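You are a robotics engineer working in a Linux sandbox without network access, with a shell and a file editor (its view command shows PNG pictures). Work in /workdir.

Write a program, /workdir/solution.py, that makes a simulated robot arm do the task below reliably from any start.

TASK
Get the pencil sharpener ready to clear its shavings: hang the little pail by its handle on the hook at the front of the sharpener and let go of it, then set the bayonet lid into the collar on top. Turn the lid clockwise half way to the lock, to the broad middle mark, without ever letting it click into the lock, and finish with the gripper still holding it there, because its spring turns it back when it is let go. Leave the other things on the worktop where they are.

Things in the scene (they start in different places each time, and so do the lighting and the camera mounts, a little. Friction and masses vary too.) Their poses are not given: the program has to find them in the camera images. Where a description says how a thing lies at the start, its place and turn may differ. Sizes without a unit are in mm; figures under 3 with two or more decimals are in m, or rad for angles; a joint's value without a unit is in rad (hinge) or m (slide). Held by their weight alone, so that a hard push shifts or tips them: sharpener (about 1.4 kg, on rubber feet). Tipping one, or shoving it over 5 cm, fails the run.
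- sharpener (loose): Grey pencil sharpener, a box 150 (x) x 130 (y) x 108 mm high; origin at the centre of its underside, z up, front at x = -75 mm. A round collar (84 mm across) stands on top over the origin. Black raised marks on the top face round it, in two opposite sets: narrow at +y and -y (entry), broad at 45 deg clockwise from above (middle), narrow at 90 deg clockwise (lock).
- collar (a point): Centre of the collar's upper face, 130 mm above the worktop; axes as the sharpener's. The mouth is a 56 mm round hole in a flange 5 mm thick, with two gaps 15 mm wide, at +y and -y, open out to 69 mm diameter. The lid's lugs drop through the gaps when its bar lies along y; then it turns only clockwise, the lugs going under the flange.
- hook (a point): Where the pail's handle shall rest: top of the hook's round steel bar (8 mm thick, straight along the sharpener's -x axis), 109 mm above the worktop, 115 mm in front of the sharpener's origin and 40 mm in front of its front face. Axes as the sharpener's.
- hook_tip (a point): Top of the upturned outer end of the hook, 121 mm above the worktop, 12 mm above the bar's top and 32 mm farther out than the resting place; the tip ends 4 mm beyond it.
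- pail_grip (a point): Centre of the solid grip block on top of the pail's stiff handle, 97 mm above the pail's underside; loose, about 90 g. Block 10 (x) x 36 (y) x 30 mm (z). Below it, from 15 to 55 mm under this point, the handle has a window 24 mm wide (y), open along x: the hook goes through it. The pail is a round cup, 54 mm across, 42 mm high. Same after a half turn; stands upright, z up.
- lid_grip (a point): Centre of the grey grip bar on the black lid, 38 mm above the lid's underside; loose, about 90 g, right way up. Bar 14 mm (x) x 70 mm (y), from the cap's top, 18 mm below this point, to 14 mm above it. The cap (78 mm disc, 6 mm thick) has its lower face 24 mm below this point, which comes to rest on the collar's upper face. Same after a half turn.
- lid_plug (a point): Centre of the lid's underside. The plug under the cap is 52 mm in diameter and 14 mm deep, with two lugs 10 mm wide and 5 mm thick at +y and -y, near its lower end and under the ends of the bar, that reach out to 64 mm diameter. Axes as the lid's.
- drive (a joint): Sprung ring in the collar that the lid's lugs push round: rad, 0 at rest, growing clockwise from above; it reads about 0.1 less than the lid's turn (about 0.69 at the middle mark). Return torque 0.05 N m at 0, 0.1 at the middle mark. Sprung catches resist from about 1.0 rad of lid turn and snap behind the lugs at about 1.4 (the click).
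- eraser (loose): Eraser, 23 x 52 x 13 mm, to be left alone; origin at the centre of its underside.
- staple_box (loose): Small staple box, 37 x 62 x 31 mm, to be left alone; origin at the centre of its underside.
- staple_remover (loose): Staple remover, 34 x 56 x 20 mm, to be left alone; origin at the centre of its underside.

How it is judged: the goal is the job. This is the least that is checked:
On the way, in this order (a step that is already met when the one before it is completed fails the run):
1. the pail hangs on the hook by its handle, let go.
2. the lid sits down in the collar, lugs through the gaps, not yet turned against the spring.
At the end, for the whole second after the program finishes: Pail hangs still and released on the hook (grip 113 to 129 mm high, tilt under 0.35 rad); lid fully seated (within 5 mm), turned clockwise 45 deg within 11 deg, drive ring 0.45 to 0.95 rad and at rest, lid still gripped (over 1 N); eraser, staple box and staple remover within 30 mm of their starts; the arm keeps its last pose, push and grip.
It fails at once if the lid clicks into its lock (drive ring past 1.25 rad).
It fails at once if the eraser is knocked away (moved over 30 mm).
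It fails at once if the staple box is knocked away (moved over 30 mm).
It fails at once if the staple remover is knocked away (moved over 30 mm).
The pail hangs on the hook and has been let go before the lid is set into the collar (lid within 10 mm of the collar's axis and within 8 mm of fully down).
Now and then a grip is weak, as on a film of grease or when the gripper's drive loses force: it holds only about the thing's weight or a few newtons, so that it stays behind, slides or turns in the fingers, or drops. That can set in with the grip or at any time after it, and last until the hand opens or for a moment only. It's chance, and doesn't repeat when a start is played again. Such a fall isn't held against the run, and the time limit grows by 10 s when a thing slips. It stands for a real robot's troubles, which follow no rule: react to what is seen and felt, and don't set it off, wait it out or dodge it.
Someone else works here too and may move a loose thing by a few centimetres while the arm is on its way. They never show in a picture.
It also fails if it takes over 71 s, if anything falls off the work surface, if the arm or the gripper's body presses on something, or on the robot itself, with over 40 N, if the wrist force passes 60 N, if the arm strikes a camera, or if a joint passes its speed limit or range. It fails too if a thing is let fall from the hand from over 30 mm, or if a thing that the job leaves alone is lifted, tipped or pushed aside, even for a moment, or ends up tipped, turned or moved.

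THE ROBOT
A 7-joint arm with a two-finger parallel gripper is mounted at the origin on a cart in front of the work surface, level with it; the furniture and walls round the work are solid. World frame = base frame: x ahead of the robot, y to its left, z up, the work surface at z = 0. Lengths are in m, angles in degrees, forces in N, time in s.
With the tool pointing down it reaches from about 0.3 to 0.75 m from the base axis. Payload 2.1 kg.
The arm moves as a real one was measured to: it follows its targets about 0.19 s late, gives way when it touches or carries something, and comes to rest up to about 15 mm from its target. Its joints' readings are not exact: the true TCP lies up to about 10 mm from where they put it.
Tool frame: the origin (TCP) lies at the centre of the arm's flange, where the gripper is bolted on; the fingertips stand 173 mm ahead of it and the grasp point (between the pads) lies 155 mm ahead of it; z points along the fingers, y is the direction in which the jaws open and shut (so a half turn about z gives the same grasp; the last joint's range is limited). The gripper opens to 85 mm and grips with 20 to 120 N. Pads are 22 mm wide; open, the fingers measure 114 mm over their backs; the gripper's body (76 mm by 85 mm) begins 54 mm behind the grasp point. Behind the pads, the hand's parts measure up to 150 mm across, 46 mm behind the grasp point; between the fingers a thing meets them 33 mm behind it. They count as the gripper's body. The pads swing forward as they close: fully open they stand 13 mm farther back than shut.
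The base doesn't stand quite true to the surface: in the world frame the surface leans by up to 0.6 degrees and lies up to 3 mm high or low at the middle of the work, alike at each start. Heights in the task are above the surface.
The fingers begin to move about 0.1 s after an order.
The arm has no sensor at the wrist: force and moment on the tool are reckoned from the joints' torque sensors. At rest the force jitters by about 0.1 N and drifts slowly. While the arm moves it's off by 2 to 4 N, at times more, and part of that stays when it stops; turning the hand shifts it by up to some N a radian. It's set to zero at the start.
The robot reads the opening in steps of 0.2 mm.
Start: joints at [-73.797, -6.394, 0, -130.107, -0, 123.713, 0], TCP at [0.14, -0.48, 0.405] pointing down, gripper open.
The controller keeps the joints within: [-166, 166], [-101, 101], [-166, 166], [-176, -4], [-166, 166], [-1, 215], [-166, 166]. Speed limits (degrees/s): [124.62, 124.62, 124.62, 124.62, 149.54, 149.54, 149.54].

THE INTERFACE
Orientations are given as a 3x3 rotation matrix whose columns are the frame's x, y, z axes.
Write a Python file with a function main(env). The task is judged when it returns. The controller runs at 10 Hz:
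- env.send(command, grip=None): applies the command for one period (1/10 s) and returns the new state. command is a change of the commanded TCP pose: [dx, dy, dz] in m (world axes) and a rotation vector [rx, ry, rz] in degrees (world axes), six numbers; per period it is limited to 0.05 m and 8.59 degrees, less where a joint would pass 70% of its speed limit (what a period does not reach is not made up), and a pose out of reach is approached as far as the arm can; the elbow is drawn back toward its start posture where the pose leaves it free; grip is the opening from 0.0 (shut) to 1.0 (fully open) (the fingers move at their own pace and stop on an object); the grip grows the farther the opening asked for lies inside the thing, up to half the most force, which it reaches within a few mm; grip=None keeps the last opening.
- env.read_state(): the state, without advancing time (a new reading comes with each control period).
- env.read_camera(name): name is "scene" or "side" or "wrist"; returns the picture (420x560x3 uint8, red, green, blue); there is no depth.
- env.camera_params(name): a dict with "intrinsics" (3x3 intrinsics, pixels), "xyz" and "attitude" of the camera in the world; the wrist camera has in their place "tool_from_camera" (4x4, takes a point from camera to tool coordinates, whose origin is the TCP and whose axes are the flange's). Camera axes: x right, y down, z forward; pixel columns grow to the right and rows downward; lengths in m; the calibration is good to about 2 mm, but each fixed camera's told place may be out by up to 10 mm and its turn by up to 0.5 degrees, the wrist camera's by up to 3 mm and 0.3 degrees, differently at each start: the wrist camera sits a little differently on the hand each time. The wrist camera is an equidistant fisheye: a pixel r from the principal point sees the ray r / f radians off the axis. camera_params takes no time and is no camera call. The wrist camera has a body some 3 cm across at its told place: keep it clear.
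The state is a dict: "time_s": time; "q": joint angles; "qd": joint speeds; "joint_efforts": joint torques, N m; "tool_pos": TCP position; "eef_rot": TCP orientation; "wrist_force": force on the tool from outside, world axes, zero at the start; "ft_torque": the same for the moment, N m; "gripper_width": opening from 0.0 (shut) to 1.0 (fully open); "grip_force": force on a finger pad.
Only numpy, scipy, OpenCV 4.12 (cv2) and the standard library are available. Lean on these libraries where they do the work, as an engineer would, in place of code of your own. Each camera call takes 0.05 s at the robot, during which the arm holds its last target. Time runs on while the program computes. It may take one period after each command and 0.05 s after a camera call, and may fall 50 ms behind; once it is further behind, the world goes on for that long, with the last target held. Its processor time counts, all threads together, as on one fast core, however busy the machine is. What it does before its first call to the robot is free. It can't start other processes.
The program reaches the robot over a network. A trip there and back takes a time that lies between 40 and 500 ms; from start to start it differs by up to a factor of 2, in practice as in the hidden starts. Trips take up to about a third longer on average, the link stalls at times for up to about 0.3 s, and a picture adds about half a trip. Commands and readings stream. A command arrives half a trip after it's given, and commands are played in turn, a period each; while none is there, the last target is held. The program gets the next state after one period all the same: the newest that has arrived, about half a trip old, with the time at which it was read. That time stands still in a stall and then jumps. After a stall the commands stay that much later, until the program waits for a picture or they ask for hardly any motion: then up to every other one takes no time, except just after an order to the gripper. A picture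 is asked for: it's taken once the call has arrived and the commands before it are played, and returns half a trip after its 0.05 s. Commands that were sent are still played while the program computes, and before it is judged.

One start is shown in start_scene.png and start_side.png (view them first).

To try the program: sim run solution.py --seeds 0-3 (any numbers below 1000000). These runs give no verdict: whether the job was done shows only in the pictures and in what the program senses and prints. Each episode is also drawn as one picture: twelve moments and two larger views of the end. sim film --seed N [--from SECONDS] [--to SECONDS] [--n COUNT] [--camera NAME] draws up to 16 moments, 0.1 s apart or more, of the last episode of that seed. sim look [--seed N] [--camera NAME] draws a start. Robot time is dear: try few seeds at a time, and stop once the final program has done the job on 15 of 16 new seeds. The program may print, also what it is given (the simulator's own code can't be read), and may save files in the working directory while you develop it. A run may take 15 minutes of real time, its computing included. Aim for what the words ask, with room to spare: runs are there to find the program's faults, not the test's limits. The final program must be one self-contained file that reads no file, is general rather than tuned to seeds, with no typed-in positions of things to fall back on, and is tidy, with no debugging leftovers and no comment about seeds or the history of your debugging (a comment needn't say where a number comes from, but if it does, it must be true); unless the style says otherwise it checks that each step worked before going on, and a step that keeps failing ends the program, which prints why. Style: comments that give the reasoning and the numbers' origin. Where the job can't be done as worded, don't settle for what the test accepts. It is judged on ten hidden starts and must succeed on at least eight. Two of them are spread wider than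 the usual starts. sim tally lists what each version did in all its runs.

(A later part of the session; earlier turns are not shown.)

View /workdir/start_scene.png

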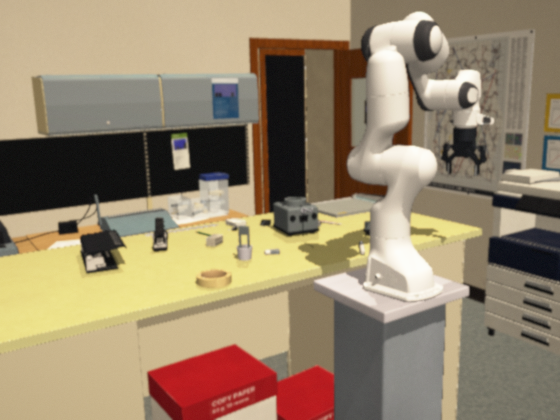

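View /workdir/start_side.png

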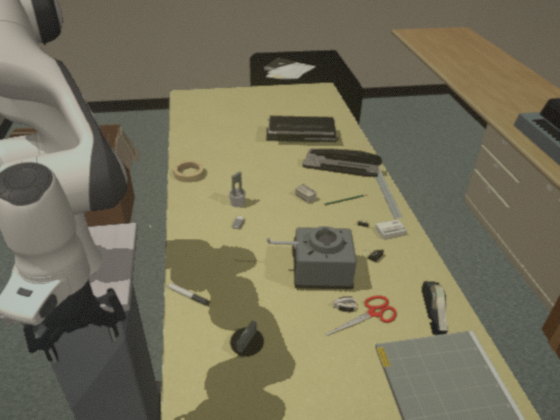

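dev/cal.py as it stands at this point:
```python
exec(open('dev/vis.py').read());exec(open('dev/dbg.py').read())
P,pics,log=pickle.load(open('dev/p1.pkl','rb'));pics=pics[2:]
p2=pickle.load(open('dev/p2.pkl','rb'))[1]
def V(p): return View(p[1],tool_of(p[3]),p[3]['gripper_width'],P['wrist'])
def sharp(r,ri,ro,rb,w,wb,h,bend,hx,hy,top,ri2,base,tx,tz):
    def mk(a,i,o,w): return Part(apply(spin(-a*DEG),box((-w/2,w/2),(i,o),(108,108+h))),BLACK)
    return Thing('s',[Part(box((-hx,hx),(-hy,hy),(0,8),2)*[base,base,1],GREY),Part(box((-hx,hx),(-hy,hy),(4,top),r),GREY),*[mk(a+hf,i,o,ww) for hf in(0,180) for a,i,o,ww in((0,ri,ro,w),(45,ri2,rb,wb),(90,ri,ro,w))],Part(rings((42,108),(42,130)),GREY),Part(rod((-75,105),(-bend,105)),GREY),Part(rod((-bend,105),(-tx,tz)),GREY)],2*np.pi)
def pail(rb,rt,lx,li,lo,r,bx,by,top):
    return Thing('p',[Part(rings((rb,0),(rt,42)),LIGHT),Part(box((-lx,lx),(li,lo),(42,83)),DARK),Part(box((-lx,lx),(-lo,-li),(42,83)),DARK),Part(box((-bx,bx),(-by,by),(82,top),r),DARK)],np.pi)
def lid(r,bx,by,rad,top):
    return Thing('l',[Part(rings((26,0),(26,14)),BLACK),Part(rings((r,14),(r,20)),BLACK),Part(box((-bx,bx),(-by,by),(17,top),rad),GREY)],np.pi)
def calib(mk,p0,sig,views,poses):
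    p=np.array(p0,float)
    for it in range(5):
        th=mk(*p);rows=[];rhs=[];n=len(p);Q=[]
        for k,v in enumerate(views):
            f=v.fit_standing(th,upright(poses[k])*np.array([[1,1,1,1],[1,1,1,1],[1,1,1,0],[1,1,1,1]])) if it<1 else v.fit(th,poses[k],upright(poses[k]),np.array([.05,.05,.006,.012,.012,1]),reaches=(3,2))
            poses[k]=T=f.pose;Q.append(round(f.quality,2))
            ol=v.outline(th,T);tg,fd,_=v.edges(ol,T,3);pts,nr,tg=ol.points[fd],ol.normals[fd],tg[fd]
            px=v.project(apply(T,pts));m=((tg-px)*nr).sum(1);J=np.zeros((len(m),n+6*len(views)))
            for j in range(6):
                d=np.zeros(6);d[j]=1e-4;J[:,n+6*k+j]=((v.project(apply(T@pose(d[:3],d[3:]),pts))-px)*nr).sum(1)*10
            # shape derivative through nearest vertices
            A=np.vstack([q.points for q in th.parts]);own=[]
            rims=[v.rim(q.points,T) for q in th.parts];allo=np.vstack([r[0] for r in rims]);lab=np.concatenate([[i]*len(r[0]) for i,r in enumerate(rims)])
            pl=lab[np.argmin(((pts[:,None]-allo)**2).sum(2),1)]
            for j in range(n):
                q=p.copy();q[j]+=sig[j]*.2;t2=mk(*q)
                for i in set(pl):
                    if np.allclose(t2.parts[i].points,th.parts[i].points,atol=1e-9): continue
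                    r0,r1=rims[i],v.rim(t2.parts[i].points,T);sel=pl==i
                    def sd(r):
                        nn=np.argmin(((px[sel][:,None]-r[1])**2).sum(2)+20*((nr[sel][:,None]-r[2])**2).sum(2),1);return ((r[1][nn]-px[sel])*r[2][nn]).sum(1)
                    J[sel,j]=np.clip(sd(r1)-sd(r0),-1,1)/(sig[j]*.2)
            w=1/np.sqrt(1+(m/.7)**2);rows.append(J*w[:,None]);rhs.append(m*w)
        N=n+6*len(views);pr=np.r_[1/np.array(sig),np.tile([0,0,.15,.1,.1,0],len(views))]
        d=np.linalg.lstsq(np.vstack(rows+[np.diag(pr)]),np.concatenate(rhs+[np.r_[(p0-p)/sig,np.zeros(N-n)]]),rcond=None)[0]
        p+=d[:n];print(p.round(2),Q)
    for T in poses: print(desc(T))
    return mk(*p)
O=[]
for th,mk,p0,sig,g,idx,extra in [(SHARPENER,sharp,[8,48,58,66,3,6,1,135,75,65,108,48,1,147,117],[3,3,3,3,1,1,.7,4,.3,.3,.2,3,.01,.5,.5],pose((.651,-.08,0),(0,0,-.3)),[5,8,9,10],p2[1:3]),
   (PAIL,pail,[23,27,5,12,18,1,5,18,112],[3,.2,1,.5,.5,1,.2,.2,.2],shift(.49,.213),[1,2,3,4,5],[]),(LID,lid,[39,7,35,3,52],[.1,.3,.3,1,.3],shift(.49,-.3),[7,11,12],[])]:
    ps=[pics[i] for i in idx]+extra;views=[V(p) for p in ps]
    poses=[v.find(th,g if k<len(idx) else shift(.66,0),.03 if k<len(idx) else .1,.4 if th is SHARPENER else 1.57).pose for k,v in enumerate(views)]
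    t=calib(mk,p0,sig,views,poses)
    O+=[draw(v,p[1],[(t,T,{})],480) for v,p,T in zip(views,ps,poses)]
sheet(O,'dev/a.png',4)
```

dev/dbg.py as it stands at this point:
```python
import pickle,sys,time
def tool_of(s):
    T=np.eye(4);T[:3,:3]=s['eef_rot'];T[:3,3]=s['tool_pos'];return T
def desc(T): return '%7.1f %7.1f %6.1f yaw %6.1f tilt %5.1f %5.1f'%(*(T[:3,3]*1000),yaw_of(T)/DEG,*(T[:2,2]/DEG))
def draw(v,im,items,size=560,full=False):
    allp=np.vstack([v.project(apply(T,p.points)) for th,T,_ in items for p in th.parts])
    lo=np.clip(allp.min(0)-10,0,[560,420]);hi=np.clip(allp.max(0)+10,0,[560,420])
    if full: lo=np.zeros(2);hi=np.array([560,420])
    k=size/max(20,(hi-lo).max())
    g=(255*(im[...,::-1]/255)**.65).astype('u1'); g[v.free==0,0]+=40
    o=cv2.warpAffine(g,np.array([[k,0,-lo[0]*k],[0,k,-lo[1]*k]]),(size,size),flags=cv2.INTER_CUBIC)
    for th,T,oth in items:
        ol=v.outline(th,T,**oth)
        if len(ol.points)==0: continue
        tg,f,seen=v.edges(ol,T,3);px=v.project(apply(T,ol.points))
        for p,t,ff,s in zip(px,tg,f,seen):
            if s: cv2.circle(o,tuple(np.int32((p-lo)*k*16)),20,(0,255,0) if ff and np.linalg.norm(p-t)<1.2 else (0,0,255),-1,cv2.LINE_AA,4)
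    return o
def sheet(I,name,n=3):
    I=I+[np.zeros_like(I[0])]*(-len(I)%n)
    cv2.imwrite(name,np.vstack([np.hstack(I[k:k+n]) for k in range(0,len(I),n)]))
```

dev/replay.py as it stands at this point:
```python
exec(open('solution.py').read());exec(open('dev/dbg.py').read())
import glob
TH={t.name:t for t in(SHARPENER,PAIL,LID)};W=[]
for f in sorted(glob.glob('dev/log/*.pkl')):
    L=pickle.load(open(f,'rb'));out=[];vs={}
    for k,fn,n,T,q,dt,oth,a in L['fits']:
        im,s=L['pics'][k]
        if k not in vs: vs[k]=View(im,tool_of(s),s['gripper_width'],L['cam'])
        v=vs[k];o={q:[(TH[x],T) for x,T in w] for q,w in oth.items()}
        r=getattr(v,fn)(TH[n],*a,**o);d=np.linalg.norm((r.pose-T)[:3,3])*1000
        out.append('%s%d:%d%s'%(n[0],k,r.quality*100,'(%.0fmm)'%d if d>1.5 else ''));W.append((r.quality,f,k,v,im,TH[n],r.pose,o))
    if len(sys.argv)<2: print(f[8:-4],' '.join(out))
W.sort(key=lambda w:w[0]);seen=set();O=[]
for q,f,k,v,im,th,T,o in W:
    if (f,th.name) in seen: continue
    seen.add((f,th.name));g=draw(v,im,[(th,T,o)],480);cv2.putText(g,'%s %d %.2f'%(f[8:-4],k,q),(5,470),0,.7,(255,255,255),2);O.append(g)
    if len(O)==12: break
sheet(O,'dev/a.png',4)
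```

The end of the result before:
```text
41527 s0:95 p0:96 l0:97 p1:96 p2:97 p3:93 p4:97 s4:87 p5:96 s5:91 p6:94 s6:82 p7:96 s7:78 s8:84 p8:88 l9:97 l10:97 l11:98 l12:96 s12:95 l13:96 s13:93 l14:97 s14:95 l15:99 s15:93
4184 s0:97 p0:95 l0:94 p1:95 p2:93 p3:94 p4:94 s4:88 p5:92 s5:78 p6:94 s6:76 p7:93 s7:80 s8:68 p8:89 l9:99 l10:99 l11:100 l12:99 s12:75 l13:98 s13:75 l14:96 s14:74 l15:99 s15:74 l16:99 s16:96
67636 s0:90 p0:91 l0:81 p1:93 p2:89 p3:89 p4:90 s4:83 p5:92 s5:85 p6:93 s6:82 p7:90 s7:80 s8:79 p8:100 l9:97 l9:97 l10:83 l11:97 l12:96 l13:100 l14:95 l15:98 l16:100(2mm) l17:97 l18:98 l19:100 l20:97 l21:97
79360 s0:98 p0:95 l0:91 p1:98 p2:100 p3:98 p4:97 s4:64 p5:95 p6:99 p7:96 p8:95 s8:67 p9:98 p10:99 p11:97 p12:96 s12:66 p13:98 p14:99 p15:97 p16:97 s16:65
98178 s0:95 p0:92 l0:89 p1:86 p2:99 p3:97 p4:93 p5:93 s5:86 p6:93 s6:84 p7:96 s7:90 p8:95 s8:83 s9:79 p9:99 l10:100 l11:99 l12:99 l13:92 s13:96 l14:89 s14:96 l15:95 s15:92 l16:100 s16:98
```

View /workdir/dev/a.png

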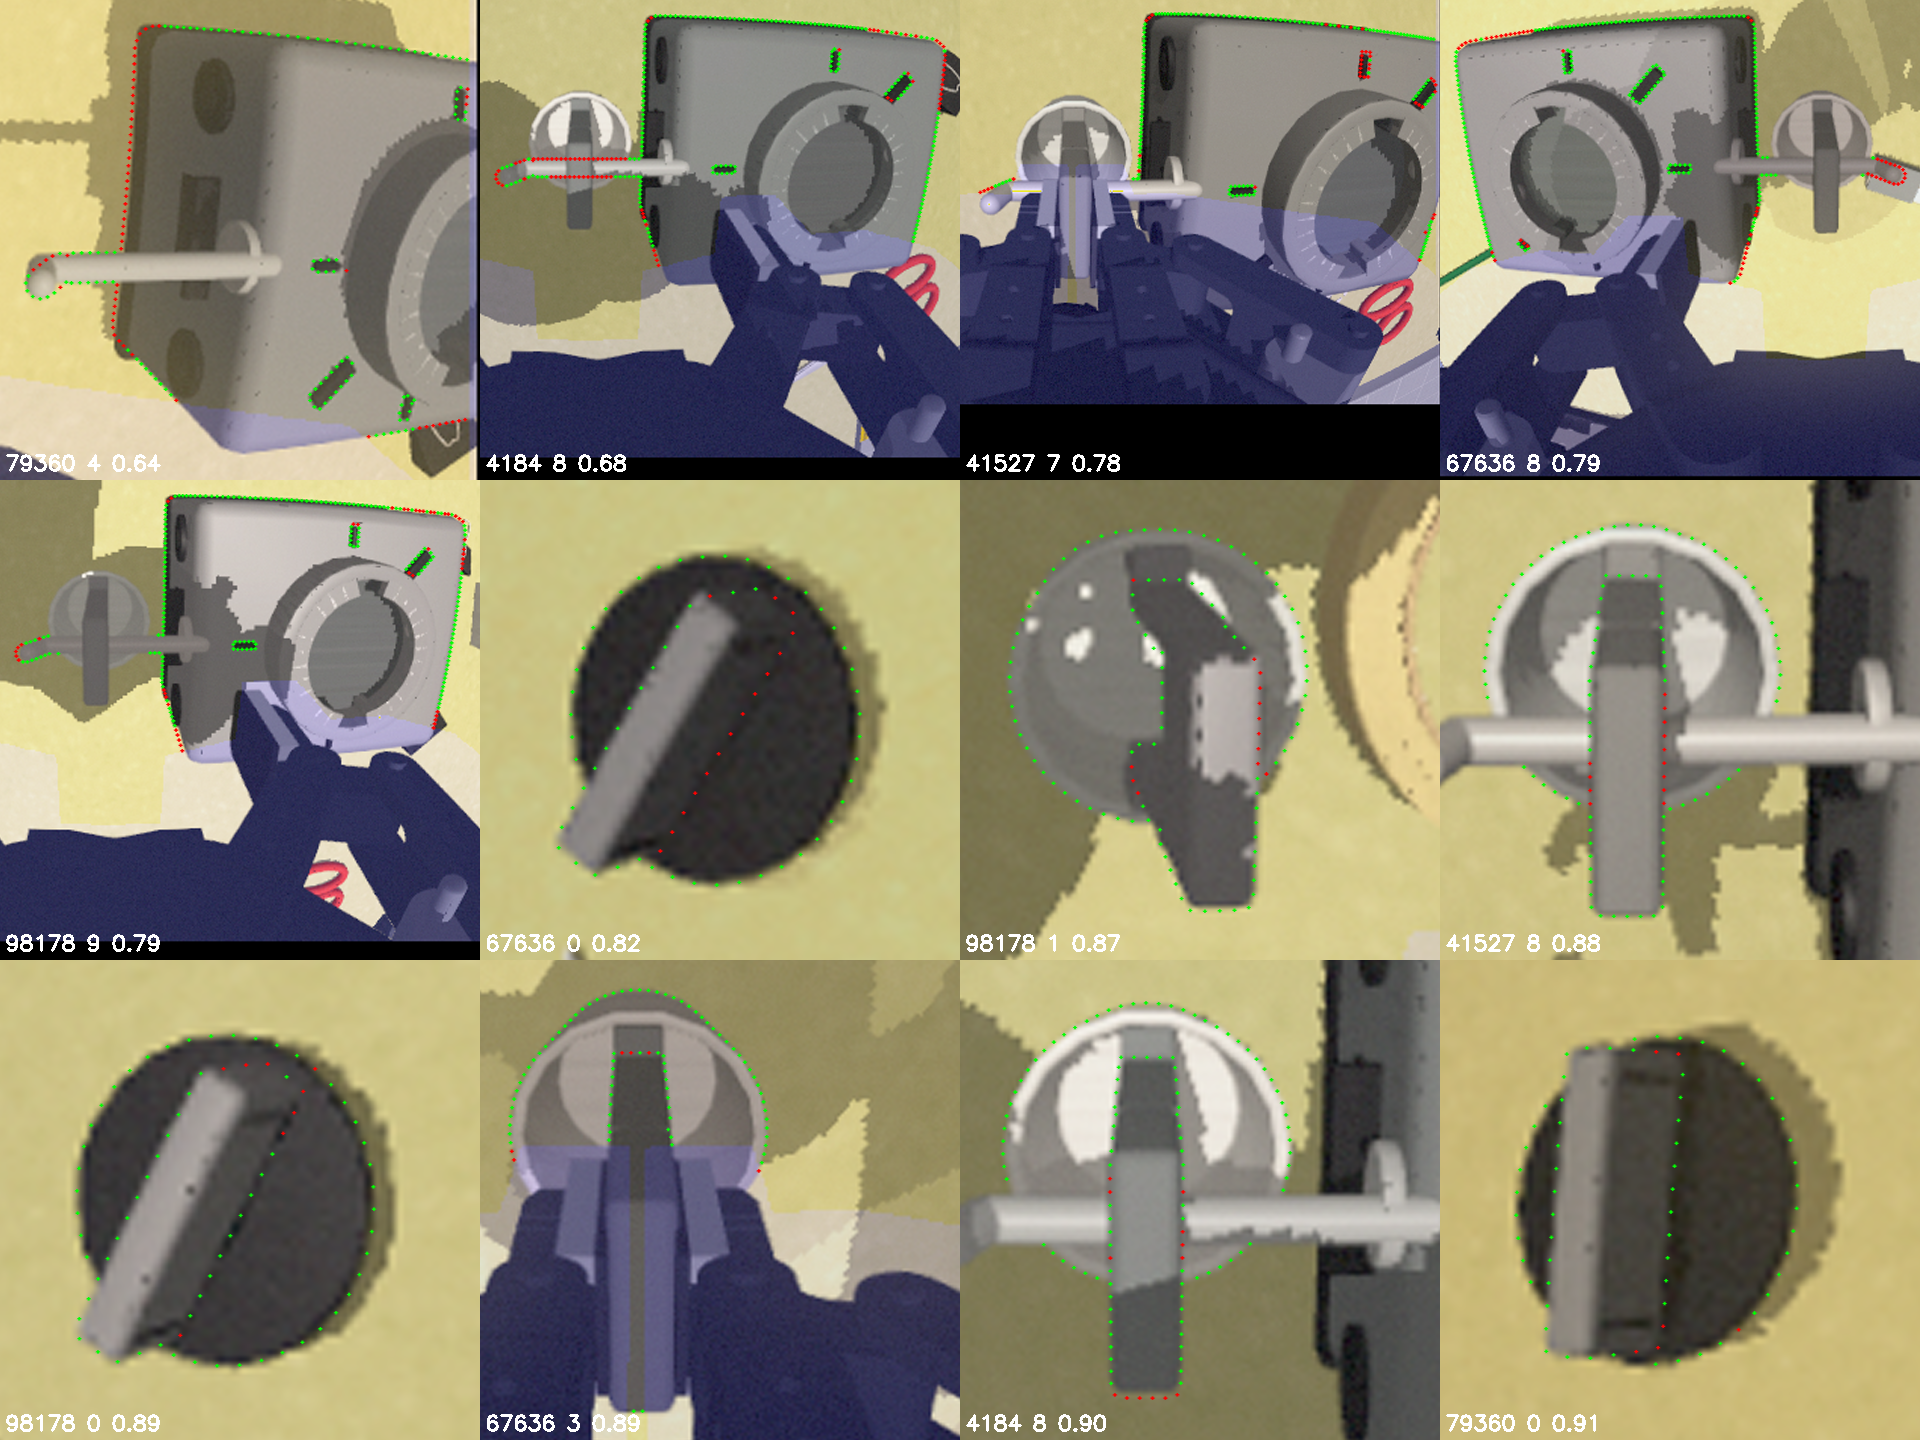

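```bash
cd /workdir; cat > dev/cal2.py <<'E'
exec(open('solution.py').read());exec(open('dev/dbg.py').read())
import glob
TH={t.name:t for t in(SHARPENER,PAIL,LID)}
src=open('dev/cal.py').read();c=src[src.index('def calib'):src.index('O=[]')]
c=c.replace("v.fit_standing(th,upright(poses[k])*np.array([[1,1,1,1],[1,1,1,1],[1,1,1,0],[1,1,1,1]])) if it<1 else ","").replace("reaches=(3,2))","reaches=(3,2),**oths[k])").replace("v.outline(th,T)","v.outline(th,T,**oths[k])").replace("round(f.quality,2)","int(100*f.quality)").replace("v.edges(ol,T,3)","v.edges(ol,T,4)").replace("range(5)","range(7)")
exec(c)
def sharp(r,px,py,pr,z0,bend,tx,tz,bz,mh):
    def mk(a,o,w): return Part(apply(spin(-a*DEG),box((-w/2,w/2),(46,o),(108,108+mh))),BLACK)
    return Thing('s',[Part(box((-px,px),(-py,py),(0,8),pr),GREY),Part(box((-75,75),(-65,65),(z0,108),r),GREY),*[mk(a+hf,o,ww) for hf in(0,180) for a,o,ww in((0,56,3),(45,64,6),(90,56,3))],Part(rings((42,108),(42,130)),GREY),Part(rod((-75,bz),(-bend,bz)),GREY),Part(rod((-bend,bz),(-tx,tz)),GREY)],None)
views=[];poses=[];oths=[];ims=[]
for f in sorted(glob.glob('dev/log/*.pkl')):
    L=pickle.load(open(f,'rb'))
    for k,fn,n,T,q,dt,oth,a in L['fits']:
        if n=='sharpener' and k in(4,5,6,9) or (n=='sharpener' and k in (13,) and '4184' not in f):
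            im,s=L['pics'][k];ims.append(im);views.append(View(im,tool_of(s),s['gripper_width'],L['cam']));poses.append(T);oths.append({q:[(TH[x],T) for x,T in w] for q,w in oth.items()})
t=calib(sharp,np.array([8,74,64,2,5,138,147,117,105,2.]),[3,2,2,1,3,4,2,2,.5,.5],views,poses)
sheet([draw(v,im,[(t,T,o)],640) for v,im,T,o in list(zip(views,ims,poses,oths))[::2][:6]],'dev/a.png',3)
E
python3 dev/cal2.py
```

View /workdir/dev/a.png

```text
[  7.64  73.47  64.79   2.83   1.03 137.94 147.03 117.13 105.16   2.04] [84, 84, 81, 93, 84, 78, 83, 83, 84, 81, 63, 85, 83, 80, 96]
[  7.13  73.33  64.75   2.75   1.79 138.31 147.05 117.02 105.11   2.07] [88, 92, 82, 94, 89, 85, 84, 85, 90, 83, 65, 85, 89, 81, 95]
[  6.82  73.24  64.67   2.61   2.24 138.59 147.05 116.91 105.08   2.11] [87, 92, 81, 91, 88, 85, 84, 85, 89, 83, 63, 85, 91, 86, 95]
[  6.59  73.02  64.56   2.46   2.53 138.84 147.05 116.87 105.15   2.16] [86, 92, 82, 92, 89, 84, 84, 86, 90, 82, 63, 86, 92, 87, 95]
[  6.47  72.89  64.56   2.48   2.73 138.93 147.02 116.69 105.02   2.16] [87, 93, 83, 93, 88, 85, 83, 87, 89, 83, 64, 88, 91, 86, 94]
[  6.33  72.71  64.38   2.39   2.95 139.06 146.95 116.57 104.97   2.19] [87, 92, 83, 92, 89, 84, 85, 87, 88, 83, 64, 88, 91, 86, 95]
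[  6.25  72.68  64.23   2.36   3.04 139.25 146.86 116.52 104.94   2.19] [87, 92, 84, 92, 88, 86, 84, 87, 89, 83, 66, 88, 92, 85, 94]
  644.2   -56.3    7.2 yaw  -15.5 tilt  -0.8  -0.3
  644.9   -56.4    6.4 yaw  -15.8 tilt  -0.7  -0.3
  643.8   -55.8    6.0 yaw  -16.0 tilt  -0.4   0.2
  646.7   -54.5    1.4 yaw  -15.8 tilt  -0.8  -0.9
  648.6   -80.7    7.2 yaw  -18.2 tilt  -0.6  -0.3
  649.7   -78.4    7.1 yaw  -18.0 tilt  -0.6  -0.4
  648.2   -78.1    7.0 yaw  -18.5 tilt  -0.1  -0.0
  594.2    94.8    4.5 yaw  -15.7 tilt  -0.8   0.6
  594.7    95.1    4.2 yaw  -15.7 tilt  -0.8   0.6
  593.4    98.0    3.8 yaw  -15.6 tilt  -0.4   0.5
  646.5   -15.1    4.5 yaw   14.0 tilt  -0.2  -0.1
  680.5    -5.4    5.9 yaw    0.9 tilt  -0.4  -0.0
  679.7    -1.5    7.3 yaw    1.2 tilt  -0.4  -0.2
  677.1    -1.3    6.7 yaw    1.1 tilt  -0.2  -0.3
  680.2    -1.4    3.9 yaw    0.7 tilt  -0.2  -0.5
```

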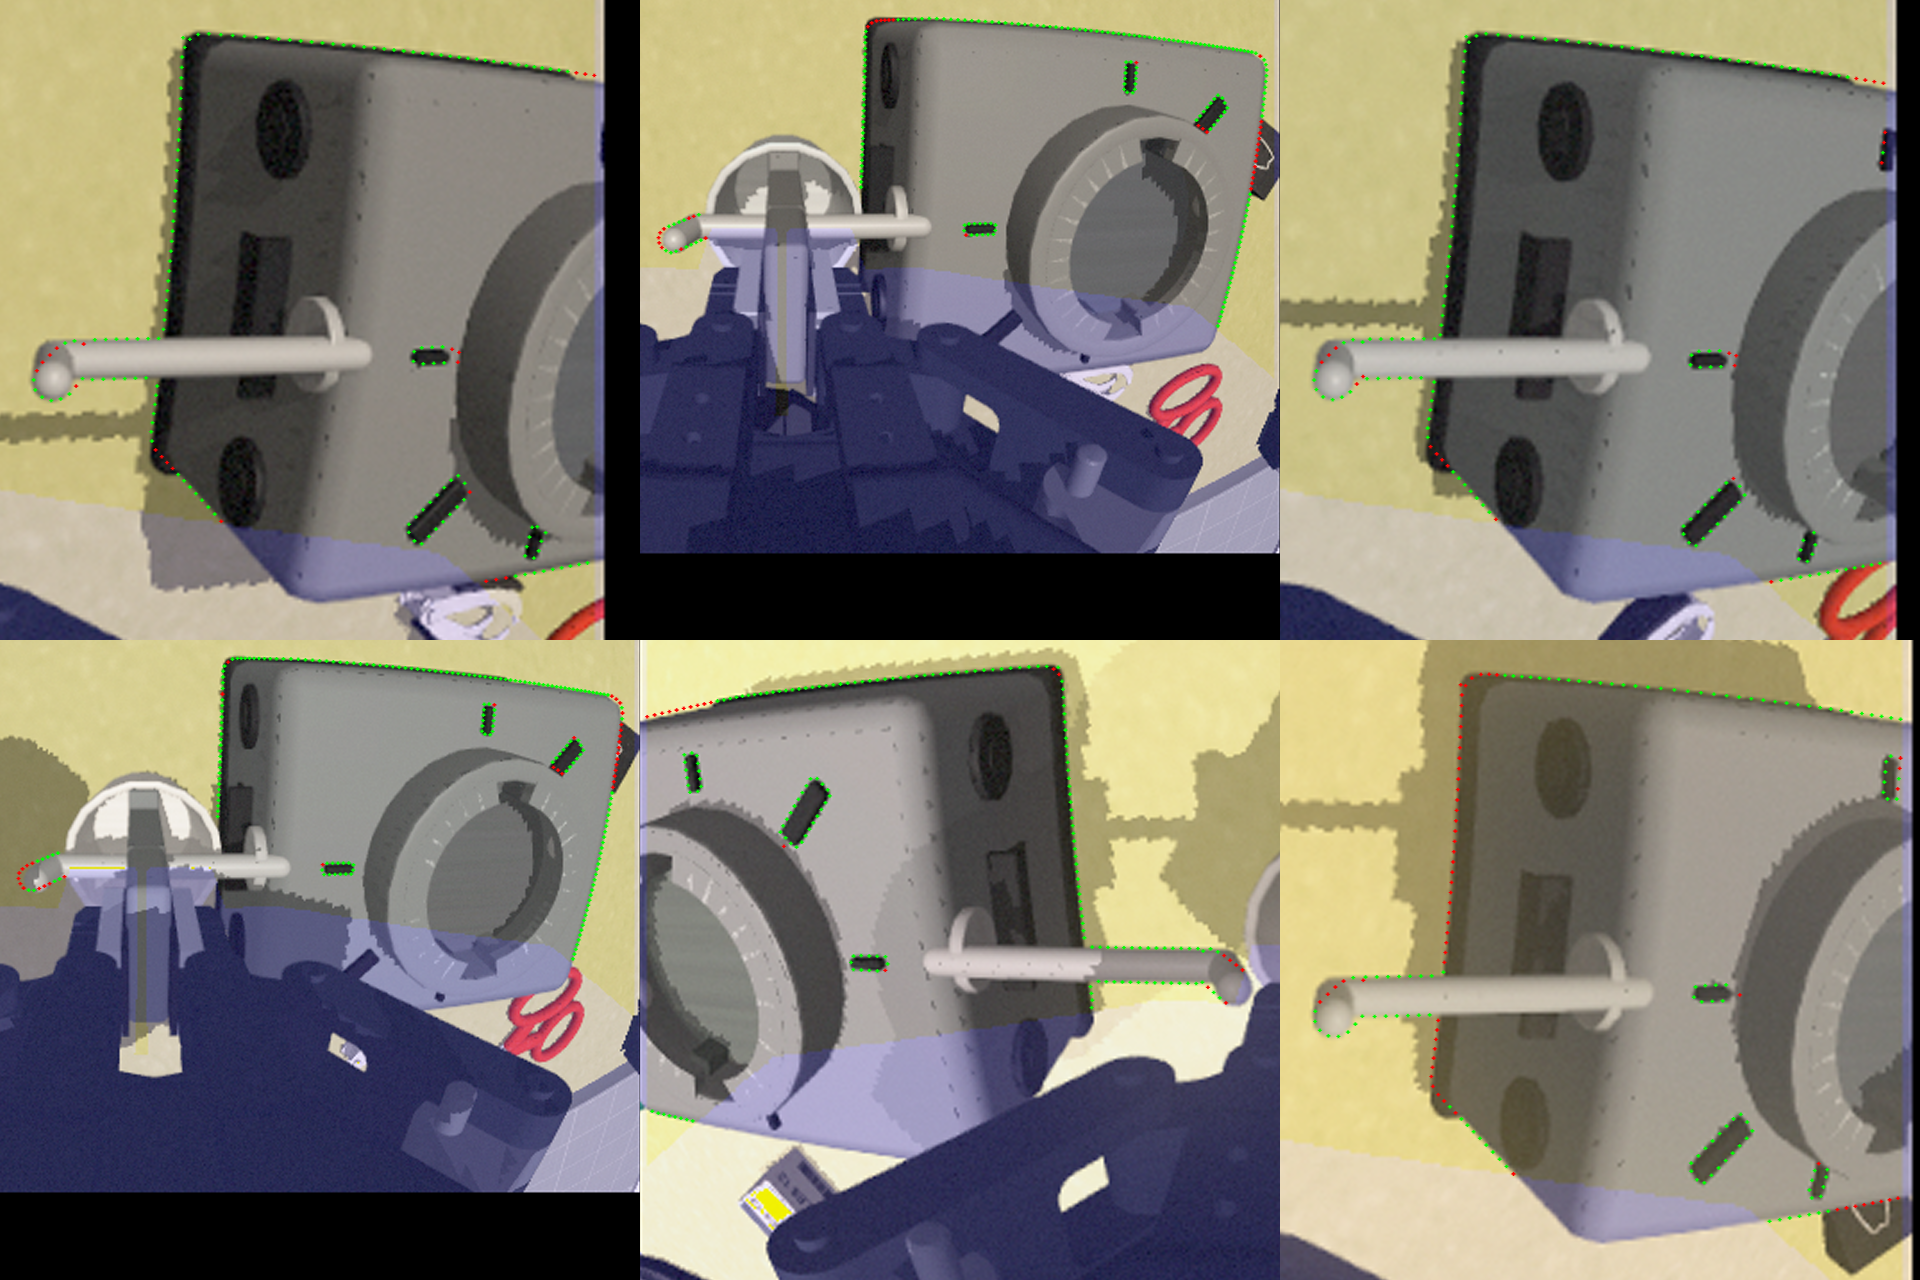

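```bash
cd /workdir; python3 - <<'E'
s=open('dev/cal2.py').read()
s=s.replace("tz,bz,mh)","tz,bz,mh,p0,p1,hx,hy)").replace("(0,8),pr)","(p0,p1),pr)").replace("box((-75,75),(-65,65),(z0,108)","box((-hx,hx),(-hy,hy),(z0,108)")
s=s.replace("[8,74,64,2,5,138,147,117,105,2.]),[3,2,2,1,3,4,2,2,.5,.5]","[8,77,67,3,9,143,147,117,105,2.,3,12,75,65]),[3,2,2,1,3,4,2,2,.3,.5,2,3,.2,.2]")
open('dev/cal2.py','w').write(s)
E
python3 dev/cal2.py
```

View /workdir/dev/a.png

```text
[  8.08  76.97  66.74   3.09   7.49 142.6  146.94 117.24 105.16   2.01
   6.29  12.57  75.06  65.13] [71, 81, 88, 88, 77, 81, 79, 82, 91, 91, 67, 79, 79, 84, 90]
[  8.14  76.71  66.2    3.35   3.61 142.35 146.79 117.35 105.14   1.99
   7.73  13.48  75.11  65.22] [75, 81, 88, 83, 83, 81, 86, 79, 84, 84, 67, 91, 93, 82, 88]
[  7.88  76.39  65.69   3.03   2.44 142.31 146.55 117.21 105.05   1.94
   7.92  14.58  75.11  65.24] [84, 85, 85, 95, 85, 77, 85, 81, 86, 81, 61, 88, 86, 80, 95]
[  7.59  75.44  65.68   3.     2.41 142.22 146.42 117.14 105.01   2.03
   6.27  15.43  75.2   65.23] [91, 96, 84, 95, 91, 88, 86, 90, 94, 79, 65, 88, 98, 86, 96]
[  7.33  75.32  65.63   3.17   2.54 142.18 146.34 117.07 104.98   2.08
   5.76  14.58  75.24  65.21] [91, 97, 87, 93, 90, 88, 88, 88, 93, 82, 65, 86, 95, 86, 94]
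[  7.15  75.32  65.54   3.31   2.64 142.16 146.3  116.93 104.95   2.1
   5.72  14.43  75.25  65.19] [91, 97, 88, 92, 91, 88, 89, 87, 93, 83, 66, 86, 94, 88, 93]
[  7.03  75.16  65.47   3.38   2.86 142.1  146.22 116.85 104.93   2.11
   5.19  14.    75.24  65.16] [90, 96, 87, 91, 90, 87, 90, 87, 93, 83, 67, 86, 95, 89, 93]
  644.2   -56.5    7.4 yaw  -15.5 tilt  -1.0  -0.2
  645.1   -56.6    6.4 yaw  -15.8 tilt  -0.9  -0.2
  644.1   -56.1    5.8 yaw  -15.9 tilt  -0.4   0.2
  646.7   -54.7    1.3 yaw  -15.9 tilt  -0.7  -0.8
  648.7   -81.0    7.4 yaw  -18.2 tilt  -0.8  -0.2
  649.6   -78.7    7.3 yaw  -18.0 tilt  -0.6  -0.2
  648.6   -78.5    6.6 yaw  -18.4 tilt   0.1   0.0
  594.2    95.0    4.9 yaw  -15.8 tilt  -1.0   0.5
  594.8    95.2    4.5 yaw  -15.7 tilt  -0.9   0.5
  593.7    98.2    3.9 yaw  -15.6 tilt  -0.5   0.4
  646.7   -15.3    4.5 yaw   14.0 tilt  -0.4  -0.1
  680.7    -5.7    5.5 yaw    0.9 tilt  -0.3   0.0
  679.9    -1.7    7.3 yaw    1.2 tilt  -0.5  -0.2
  677.3    -1.5    6.6 yaw    1.1 tilt  -0.3  -0.2
  680.2    -1.5    3.8 yaw    0.7 tilt  -0.2  -0.4
```

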